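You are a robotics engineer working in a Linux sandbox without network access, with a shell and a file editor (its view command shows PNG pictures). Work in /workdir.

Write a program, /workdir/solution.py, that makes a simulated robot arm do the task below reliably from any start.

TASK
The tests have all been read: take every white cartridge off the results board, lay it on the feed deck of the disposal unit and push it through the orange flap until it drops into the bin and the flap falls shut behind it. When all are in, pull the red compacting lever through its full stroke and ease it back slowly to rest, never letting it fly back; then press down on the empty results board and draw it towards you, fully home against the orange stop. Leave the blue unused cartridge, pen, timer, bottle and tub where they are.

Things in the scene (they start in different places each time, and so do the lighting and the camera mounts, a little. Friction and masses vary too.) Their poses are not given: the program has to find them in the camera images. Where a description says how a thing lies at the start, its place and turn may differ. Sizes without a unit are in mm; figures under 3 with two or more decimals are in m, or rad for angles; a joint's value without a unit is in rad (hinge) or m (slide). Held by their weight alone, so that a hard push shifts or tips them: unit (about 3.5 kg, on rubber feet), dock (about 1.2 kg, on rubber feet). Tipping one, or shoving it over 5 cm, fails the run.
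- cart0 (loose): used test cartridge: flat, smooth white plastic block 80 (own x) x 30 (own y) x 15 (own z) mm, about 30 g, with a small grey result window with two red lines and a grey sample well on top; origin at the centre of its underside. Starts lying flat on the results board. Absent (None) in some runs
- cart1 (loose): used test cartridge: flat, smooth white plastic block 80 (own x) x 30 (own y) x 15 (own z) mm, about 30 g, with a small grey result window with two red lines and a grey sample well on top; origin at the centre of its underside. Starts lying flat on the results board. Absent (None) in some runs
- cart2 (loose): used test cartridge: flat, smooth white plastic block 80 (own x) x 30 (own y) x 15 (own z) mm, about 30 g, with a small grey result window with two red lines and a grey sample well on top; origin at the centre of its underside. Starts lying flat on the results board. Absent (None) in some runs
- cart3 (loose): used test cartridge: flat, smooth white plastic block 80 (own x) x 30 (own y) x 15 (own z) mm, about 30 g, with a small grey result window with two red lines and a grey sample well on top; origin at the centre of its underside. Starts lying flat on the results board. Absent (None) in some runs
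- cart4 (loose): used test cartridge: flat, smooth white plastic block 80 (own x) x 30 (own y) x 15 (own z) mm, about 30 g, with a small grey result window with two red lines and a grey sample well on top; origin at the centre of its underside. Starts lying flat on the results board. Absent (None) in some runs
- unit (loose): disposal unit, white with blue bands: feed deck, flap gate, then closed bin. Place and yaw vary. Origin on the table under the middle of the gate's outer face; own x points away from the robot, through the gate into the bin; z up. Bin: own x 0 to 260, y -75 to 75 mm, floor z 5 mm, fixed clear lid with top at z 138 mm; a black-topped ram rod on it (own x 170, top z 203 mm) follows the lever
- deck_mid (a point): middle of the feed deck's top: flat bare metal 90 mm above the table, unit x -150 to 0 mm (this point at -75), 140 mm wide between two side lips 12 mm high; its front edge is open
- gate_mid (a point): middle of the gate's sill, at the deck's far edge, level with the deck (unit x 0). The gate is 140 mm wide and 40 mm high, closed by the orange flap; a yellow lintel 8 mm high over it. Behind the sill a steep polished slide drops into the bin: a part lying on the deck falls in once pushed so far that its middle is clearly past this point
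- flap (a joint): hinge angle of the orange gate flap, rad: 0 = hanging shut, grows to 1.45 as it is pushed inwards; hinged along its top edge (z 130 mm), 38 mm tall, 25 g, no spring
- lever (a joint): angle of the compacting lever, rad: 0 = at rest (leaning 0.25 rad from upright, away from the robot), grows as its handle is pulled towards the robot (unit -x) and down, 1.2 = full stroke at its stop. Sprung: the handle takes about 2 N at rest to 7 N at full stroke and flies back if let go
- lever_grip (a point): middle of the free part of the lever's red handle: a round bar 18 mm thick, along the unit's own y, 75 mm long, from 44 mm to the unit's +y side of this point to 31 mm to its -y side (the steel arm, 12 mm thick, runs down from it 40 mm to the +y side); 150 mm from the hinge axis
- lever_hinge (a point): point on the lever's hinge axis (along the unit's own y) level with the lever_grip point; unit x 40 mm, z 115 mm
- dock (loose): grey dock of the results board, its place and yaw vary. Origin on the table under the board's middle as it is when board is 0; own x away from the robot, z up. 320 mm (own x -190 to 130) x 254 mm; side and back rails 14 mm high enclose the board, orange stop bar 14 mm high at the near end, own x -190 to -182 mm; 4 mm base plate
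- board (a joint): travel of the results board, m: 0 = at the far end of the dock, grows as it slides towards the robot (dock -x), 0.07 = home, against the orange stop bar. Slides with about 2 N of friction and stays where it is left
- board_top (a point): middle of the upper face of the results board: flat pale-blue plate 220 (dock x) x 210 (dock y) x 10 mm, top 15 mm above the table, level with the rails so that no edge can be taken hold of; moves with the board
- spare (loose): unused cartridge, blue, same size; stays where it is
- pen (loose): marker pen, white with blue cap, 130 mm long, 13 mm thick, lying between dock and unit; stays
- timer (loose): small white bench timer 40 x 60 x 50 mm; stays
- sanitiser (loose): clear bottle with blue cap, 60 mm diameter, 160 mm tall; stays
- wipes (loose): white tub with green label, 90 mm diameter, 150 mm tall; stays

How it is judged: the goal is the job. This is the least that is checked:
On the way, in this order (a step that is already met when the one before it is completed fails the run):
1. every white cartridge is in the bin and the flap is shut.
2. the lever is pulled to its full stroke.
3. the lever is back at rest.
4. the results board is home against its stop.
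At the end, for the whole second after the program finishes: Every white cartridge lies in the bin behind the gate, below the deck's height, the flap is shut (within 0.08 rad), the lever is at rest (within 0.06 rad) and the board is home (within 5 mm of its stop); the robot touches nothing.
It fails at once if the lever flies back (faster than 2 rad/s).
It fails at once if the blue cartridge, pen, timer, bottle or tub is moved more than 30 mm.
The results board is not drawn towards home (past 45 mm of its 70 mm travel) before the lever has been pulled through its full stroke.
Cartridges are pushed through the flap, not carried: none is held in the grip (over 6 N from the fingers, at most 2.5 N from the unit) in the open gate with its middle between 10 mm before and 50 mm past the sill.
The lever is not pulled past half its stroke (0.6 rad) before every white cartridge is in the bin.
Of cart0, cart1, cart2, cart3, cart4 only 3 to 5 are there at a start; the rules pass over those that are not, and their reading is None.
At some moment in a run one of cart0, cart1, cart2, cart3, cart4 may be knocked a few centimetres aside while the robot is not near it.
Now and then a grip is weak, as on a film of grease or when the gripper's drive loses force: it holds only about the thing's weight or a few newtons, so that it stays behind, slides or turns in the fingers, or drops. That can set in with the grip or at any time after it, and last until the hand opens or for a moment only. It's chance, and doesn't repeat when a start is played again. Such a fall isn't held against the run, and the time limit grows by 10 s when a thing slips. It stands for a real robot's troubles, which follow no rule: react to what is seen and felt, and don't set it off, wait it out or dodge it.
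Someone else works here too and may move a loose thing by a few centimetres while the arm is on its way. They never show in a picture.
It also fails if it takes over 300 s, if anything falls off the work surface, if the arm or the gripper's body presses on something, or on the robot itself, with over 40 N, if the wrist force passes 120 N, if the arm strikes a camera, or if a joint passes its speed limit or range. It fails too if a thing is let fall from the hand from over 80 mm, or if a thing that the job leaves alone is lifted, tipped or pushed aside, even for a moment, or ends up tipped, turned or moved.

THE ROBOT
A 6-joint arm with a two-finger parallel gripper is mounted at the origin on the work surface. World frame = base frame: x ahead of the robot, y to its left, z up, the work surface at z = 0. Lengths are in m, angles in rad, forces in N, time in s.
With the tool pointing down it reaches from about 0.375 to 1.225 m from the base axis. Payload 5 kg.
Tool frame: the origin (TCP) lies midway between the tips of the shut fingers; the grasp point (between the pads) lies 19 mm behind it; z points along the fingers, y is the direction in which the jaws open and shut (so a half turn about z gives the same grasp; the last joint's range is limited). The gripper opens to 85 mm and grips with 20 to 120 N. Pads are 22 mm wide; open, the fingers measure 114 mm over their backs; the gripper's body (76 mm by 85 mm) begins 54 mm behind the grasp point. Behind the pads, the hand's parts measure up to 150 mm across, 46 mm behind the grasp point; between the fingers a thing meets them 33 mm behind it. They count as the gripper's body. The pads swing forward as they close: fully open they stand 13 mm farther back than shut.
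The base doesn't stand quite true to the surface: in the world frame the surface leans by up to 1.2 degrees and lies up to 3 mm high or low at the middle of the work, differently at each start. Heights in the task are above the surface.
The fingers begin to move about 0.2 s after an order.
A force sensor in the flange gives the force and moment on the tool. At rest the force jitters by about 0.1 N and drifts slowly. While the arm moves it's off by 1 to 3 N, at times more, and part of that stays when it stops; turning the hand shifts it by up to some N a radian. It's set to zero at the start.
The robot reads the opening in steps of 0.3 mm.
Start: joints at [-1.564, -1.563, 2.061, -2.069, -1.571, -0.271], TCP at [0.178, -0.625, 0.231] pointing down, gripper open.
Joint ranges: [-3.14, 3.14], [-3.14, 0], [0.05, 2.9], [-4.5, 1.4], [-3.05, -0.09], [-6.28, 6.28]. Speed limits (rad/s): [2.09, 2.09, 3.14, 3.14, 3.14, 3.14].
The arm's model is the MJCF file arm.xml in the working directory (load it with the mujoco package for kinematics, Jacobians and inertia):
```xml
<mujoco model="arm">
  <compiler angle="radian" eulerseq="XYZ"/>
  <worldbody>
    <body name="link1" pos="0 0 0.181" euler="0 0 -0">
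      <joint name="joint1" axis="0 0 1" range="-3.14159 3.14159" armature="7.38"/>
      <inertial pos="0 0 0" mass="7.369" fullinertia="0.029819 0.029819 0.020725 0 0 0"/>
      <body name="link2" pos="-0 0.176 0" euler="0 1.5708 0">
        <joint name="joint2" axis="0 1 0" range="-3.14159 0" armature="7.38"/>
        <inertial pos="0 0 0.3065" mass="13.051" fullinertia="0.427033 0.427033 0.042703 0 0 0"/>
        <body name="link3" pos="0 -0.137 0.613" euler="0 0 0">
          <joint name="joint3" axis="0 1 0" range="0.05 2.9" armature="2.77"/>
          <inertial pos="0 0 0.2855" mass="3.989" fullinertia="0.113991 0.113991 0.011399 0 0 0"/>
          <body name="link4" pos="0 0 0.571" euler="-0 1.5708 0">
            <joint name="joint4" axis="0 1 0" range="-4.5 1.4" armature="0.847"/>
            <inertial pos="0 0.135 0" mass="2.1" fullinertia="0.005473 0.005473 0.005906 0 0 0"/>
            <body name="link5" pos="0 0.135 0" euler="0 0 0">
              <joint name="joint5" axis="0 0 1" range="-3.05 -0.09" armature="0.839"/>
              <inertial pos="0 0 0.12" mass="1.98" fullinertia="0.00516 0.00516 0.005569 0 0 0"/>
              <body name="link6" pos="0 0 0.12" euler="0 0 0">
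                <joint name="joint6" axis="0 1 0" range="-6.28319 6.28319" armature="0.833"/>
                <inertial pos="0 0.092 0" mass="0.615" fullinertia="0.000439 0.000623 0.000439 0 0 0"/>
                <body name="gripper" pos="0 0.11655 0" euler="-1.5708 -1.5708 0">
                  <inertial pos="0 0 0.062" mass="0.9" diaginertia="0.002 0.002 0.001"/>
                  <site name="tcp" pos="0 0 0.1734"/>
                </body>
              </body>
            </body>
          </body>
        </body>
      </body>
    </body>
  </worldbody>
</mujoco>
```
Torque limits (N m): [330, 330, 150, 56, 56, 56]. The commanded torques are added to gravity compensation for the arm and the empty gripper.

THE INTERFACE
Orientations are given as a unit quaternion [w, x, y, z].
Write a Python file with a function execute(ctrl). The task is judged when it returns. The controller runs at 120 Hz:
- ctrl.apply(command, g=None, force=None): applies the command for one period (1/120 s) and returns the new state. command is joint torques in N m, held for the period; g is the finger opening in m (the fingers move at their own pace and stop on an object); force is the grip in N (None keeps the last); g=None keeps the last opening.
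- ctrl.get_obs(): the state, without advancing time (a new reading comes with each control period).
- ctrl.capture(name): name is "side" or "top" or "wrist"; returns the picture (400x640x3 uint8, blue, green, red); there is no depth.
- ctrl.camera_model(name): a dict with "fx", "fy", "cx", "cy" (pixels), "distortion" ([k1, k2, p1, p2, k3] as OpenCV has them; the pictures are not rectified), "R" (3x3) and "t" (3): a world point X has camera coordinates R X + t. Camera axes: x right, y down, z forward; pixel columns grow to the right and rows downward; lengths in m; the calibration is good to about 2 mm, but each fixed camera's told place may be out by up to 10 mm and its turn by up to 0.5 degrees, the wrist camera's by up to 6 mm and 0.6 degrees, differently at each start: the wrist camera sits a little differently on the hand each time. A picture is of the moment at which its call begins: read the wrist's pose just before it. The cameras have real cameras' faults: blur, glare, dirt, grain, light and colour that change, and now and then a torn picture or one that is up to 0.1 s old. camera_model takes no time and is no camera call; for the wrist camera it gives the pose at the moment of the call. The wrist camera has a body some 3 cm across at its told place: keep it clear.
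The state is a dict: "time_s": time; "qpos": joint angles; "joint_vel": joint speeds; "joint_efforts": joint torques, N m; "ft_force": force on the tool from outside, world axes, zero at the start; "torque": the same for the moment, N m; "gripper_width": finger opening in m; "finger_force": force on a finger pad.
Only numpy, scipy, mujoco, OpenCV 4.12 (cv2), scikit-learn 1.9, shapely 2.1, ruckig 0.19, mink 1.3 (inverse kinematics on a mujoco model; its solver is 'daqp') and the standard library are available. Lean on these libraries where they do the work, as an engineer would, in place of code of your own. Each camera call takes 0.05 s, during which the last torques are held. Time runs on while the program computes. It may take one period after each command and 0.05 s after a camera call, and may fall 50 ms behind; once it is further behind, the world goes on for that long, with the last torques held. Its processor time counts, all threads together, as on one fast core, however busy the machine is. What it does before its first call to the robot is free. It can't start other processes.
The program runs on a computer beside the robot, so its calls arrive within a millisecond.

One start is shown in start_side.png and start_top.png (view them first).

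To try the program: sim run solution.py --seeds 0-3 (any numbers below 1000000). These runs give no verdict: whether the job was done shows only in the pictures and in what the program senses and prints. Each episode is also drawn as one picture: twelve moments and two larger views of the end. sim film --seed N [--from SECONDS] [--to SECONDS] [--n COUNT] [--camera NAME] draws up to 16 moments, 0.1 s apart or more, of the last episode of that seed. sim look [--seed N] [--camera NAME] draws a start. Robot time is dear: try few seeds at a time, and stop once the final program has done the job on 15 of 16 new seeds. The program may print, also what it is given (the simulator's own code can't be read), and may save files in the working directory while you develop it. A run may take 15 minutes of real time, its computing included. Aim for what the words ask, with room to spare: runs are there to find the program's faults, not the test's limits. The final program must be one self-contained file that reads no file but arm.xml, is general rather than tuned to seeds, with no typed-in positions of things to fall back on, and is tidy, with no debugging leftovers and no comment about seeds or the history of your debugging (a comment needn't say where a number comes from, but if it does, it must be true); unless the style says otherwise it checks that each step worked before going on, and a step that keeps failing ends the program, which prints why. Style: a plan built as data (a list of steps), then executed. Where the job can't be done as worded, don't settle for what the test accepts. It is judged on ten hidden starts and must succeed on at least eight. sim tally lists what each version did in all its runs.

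View /workdir/start_side.png

View /workdir/start_top.png

```bash
cd /workdir; ls -la; sim --help; sim run --help; sim look --help; sim film --help; nproc; free -g; python --version
```

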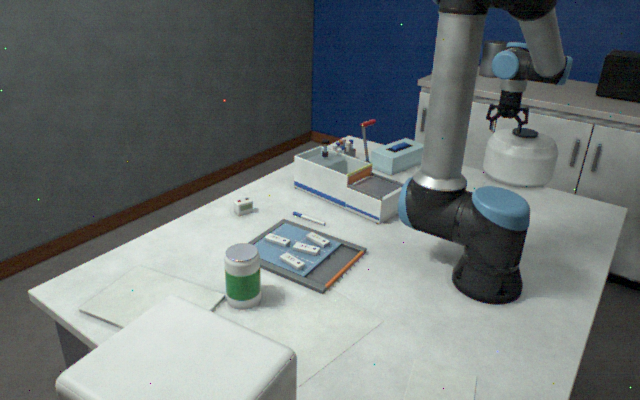

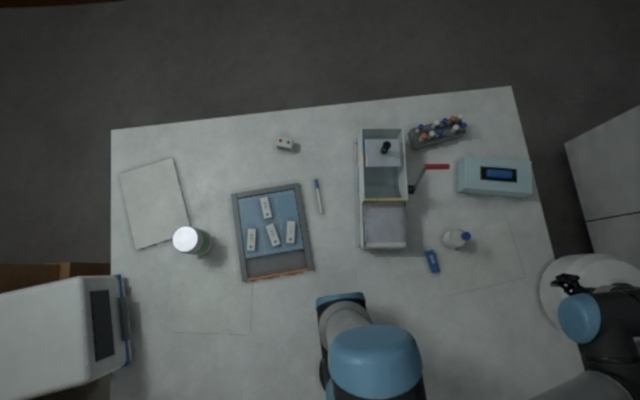

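```text
total 636
drwxr-xr-x  3 agent agent   4096 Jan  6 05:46 .
drwxr-xr-x 23 root  root    4096 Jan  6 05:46 ..
-rw-r--r--  1 agent agent   1916 Jan  1  1970 arm.xml
drwxr-xr-x  2 agent agent   4096 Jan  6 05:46 pics
-rw-r--r--  1 agent agent 397748 Jan  1  1970 start_side.png
-rw-r--r--  1 agent agent 229683 Jan  1  1970 start_top.png
usage: sim [-h] {run,look,film,tally} ...

positional arguments:
  {run,look,film,tally}

options:
  -h, --help            show this help message and exit
usage: sim run [-h] [--seeds SEEDS] [--film] program

positional arguments:
  program

options:
  -h, --help     show this help message and exit
  --seeds SEEDS
  --film
usage: sim look [-h] [--seed SEED] [--camera CAMERA]

options:
  -h, --help       show this help message and exit
  --seed SEED
  --camera CAMERA
usage: sim film [-h] [--seed SEED] [--from START] [--to STOP] [--n N]
                [--camera CAMERA]

options:
  -h, --help       show this help message and exit
  --seed SEED
  --from START
  --to STOP
  --n N
  --camera CAMERA
4
               total        used        free      shared  buff/cache   available
Mem:               7           0           7           0           0           7
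Swap:              0           0           0
Python 3.13.15
```

```bash
cd /workdir; for s in 1 2 3 4 5 6; do sim look --seed $s --camera top; done; sim look --seed 1 --camera wrist; sim look --seed 1; ls pics; sim tally
```

```text
picture: /workdir/pics/look_1.png
picture: /workdir/pics/look_2.png
picture: /workdir/pics/look_3.png
picture: /workdir/pics/look_4.png
picture: /workdir/pics/look_5.png
picture: /workdir/pics/look_6.png
picture: /workdir/pics/look_7.png
picture: /workdir/pics/look_8.png
look_1.png
look_2.png
look_3.png
look_4.png
look_5.png
look_6.png
look_7.png
look_8.png
no runs yet
```

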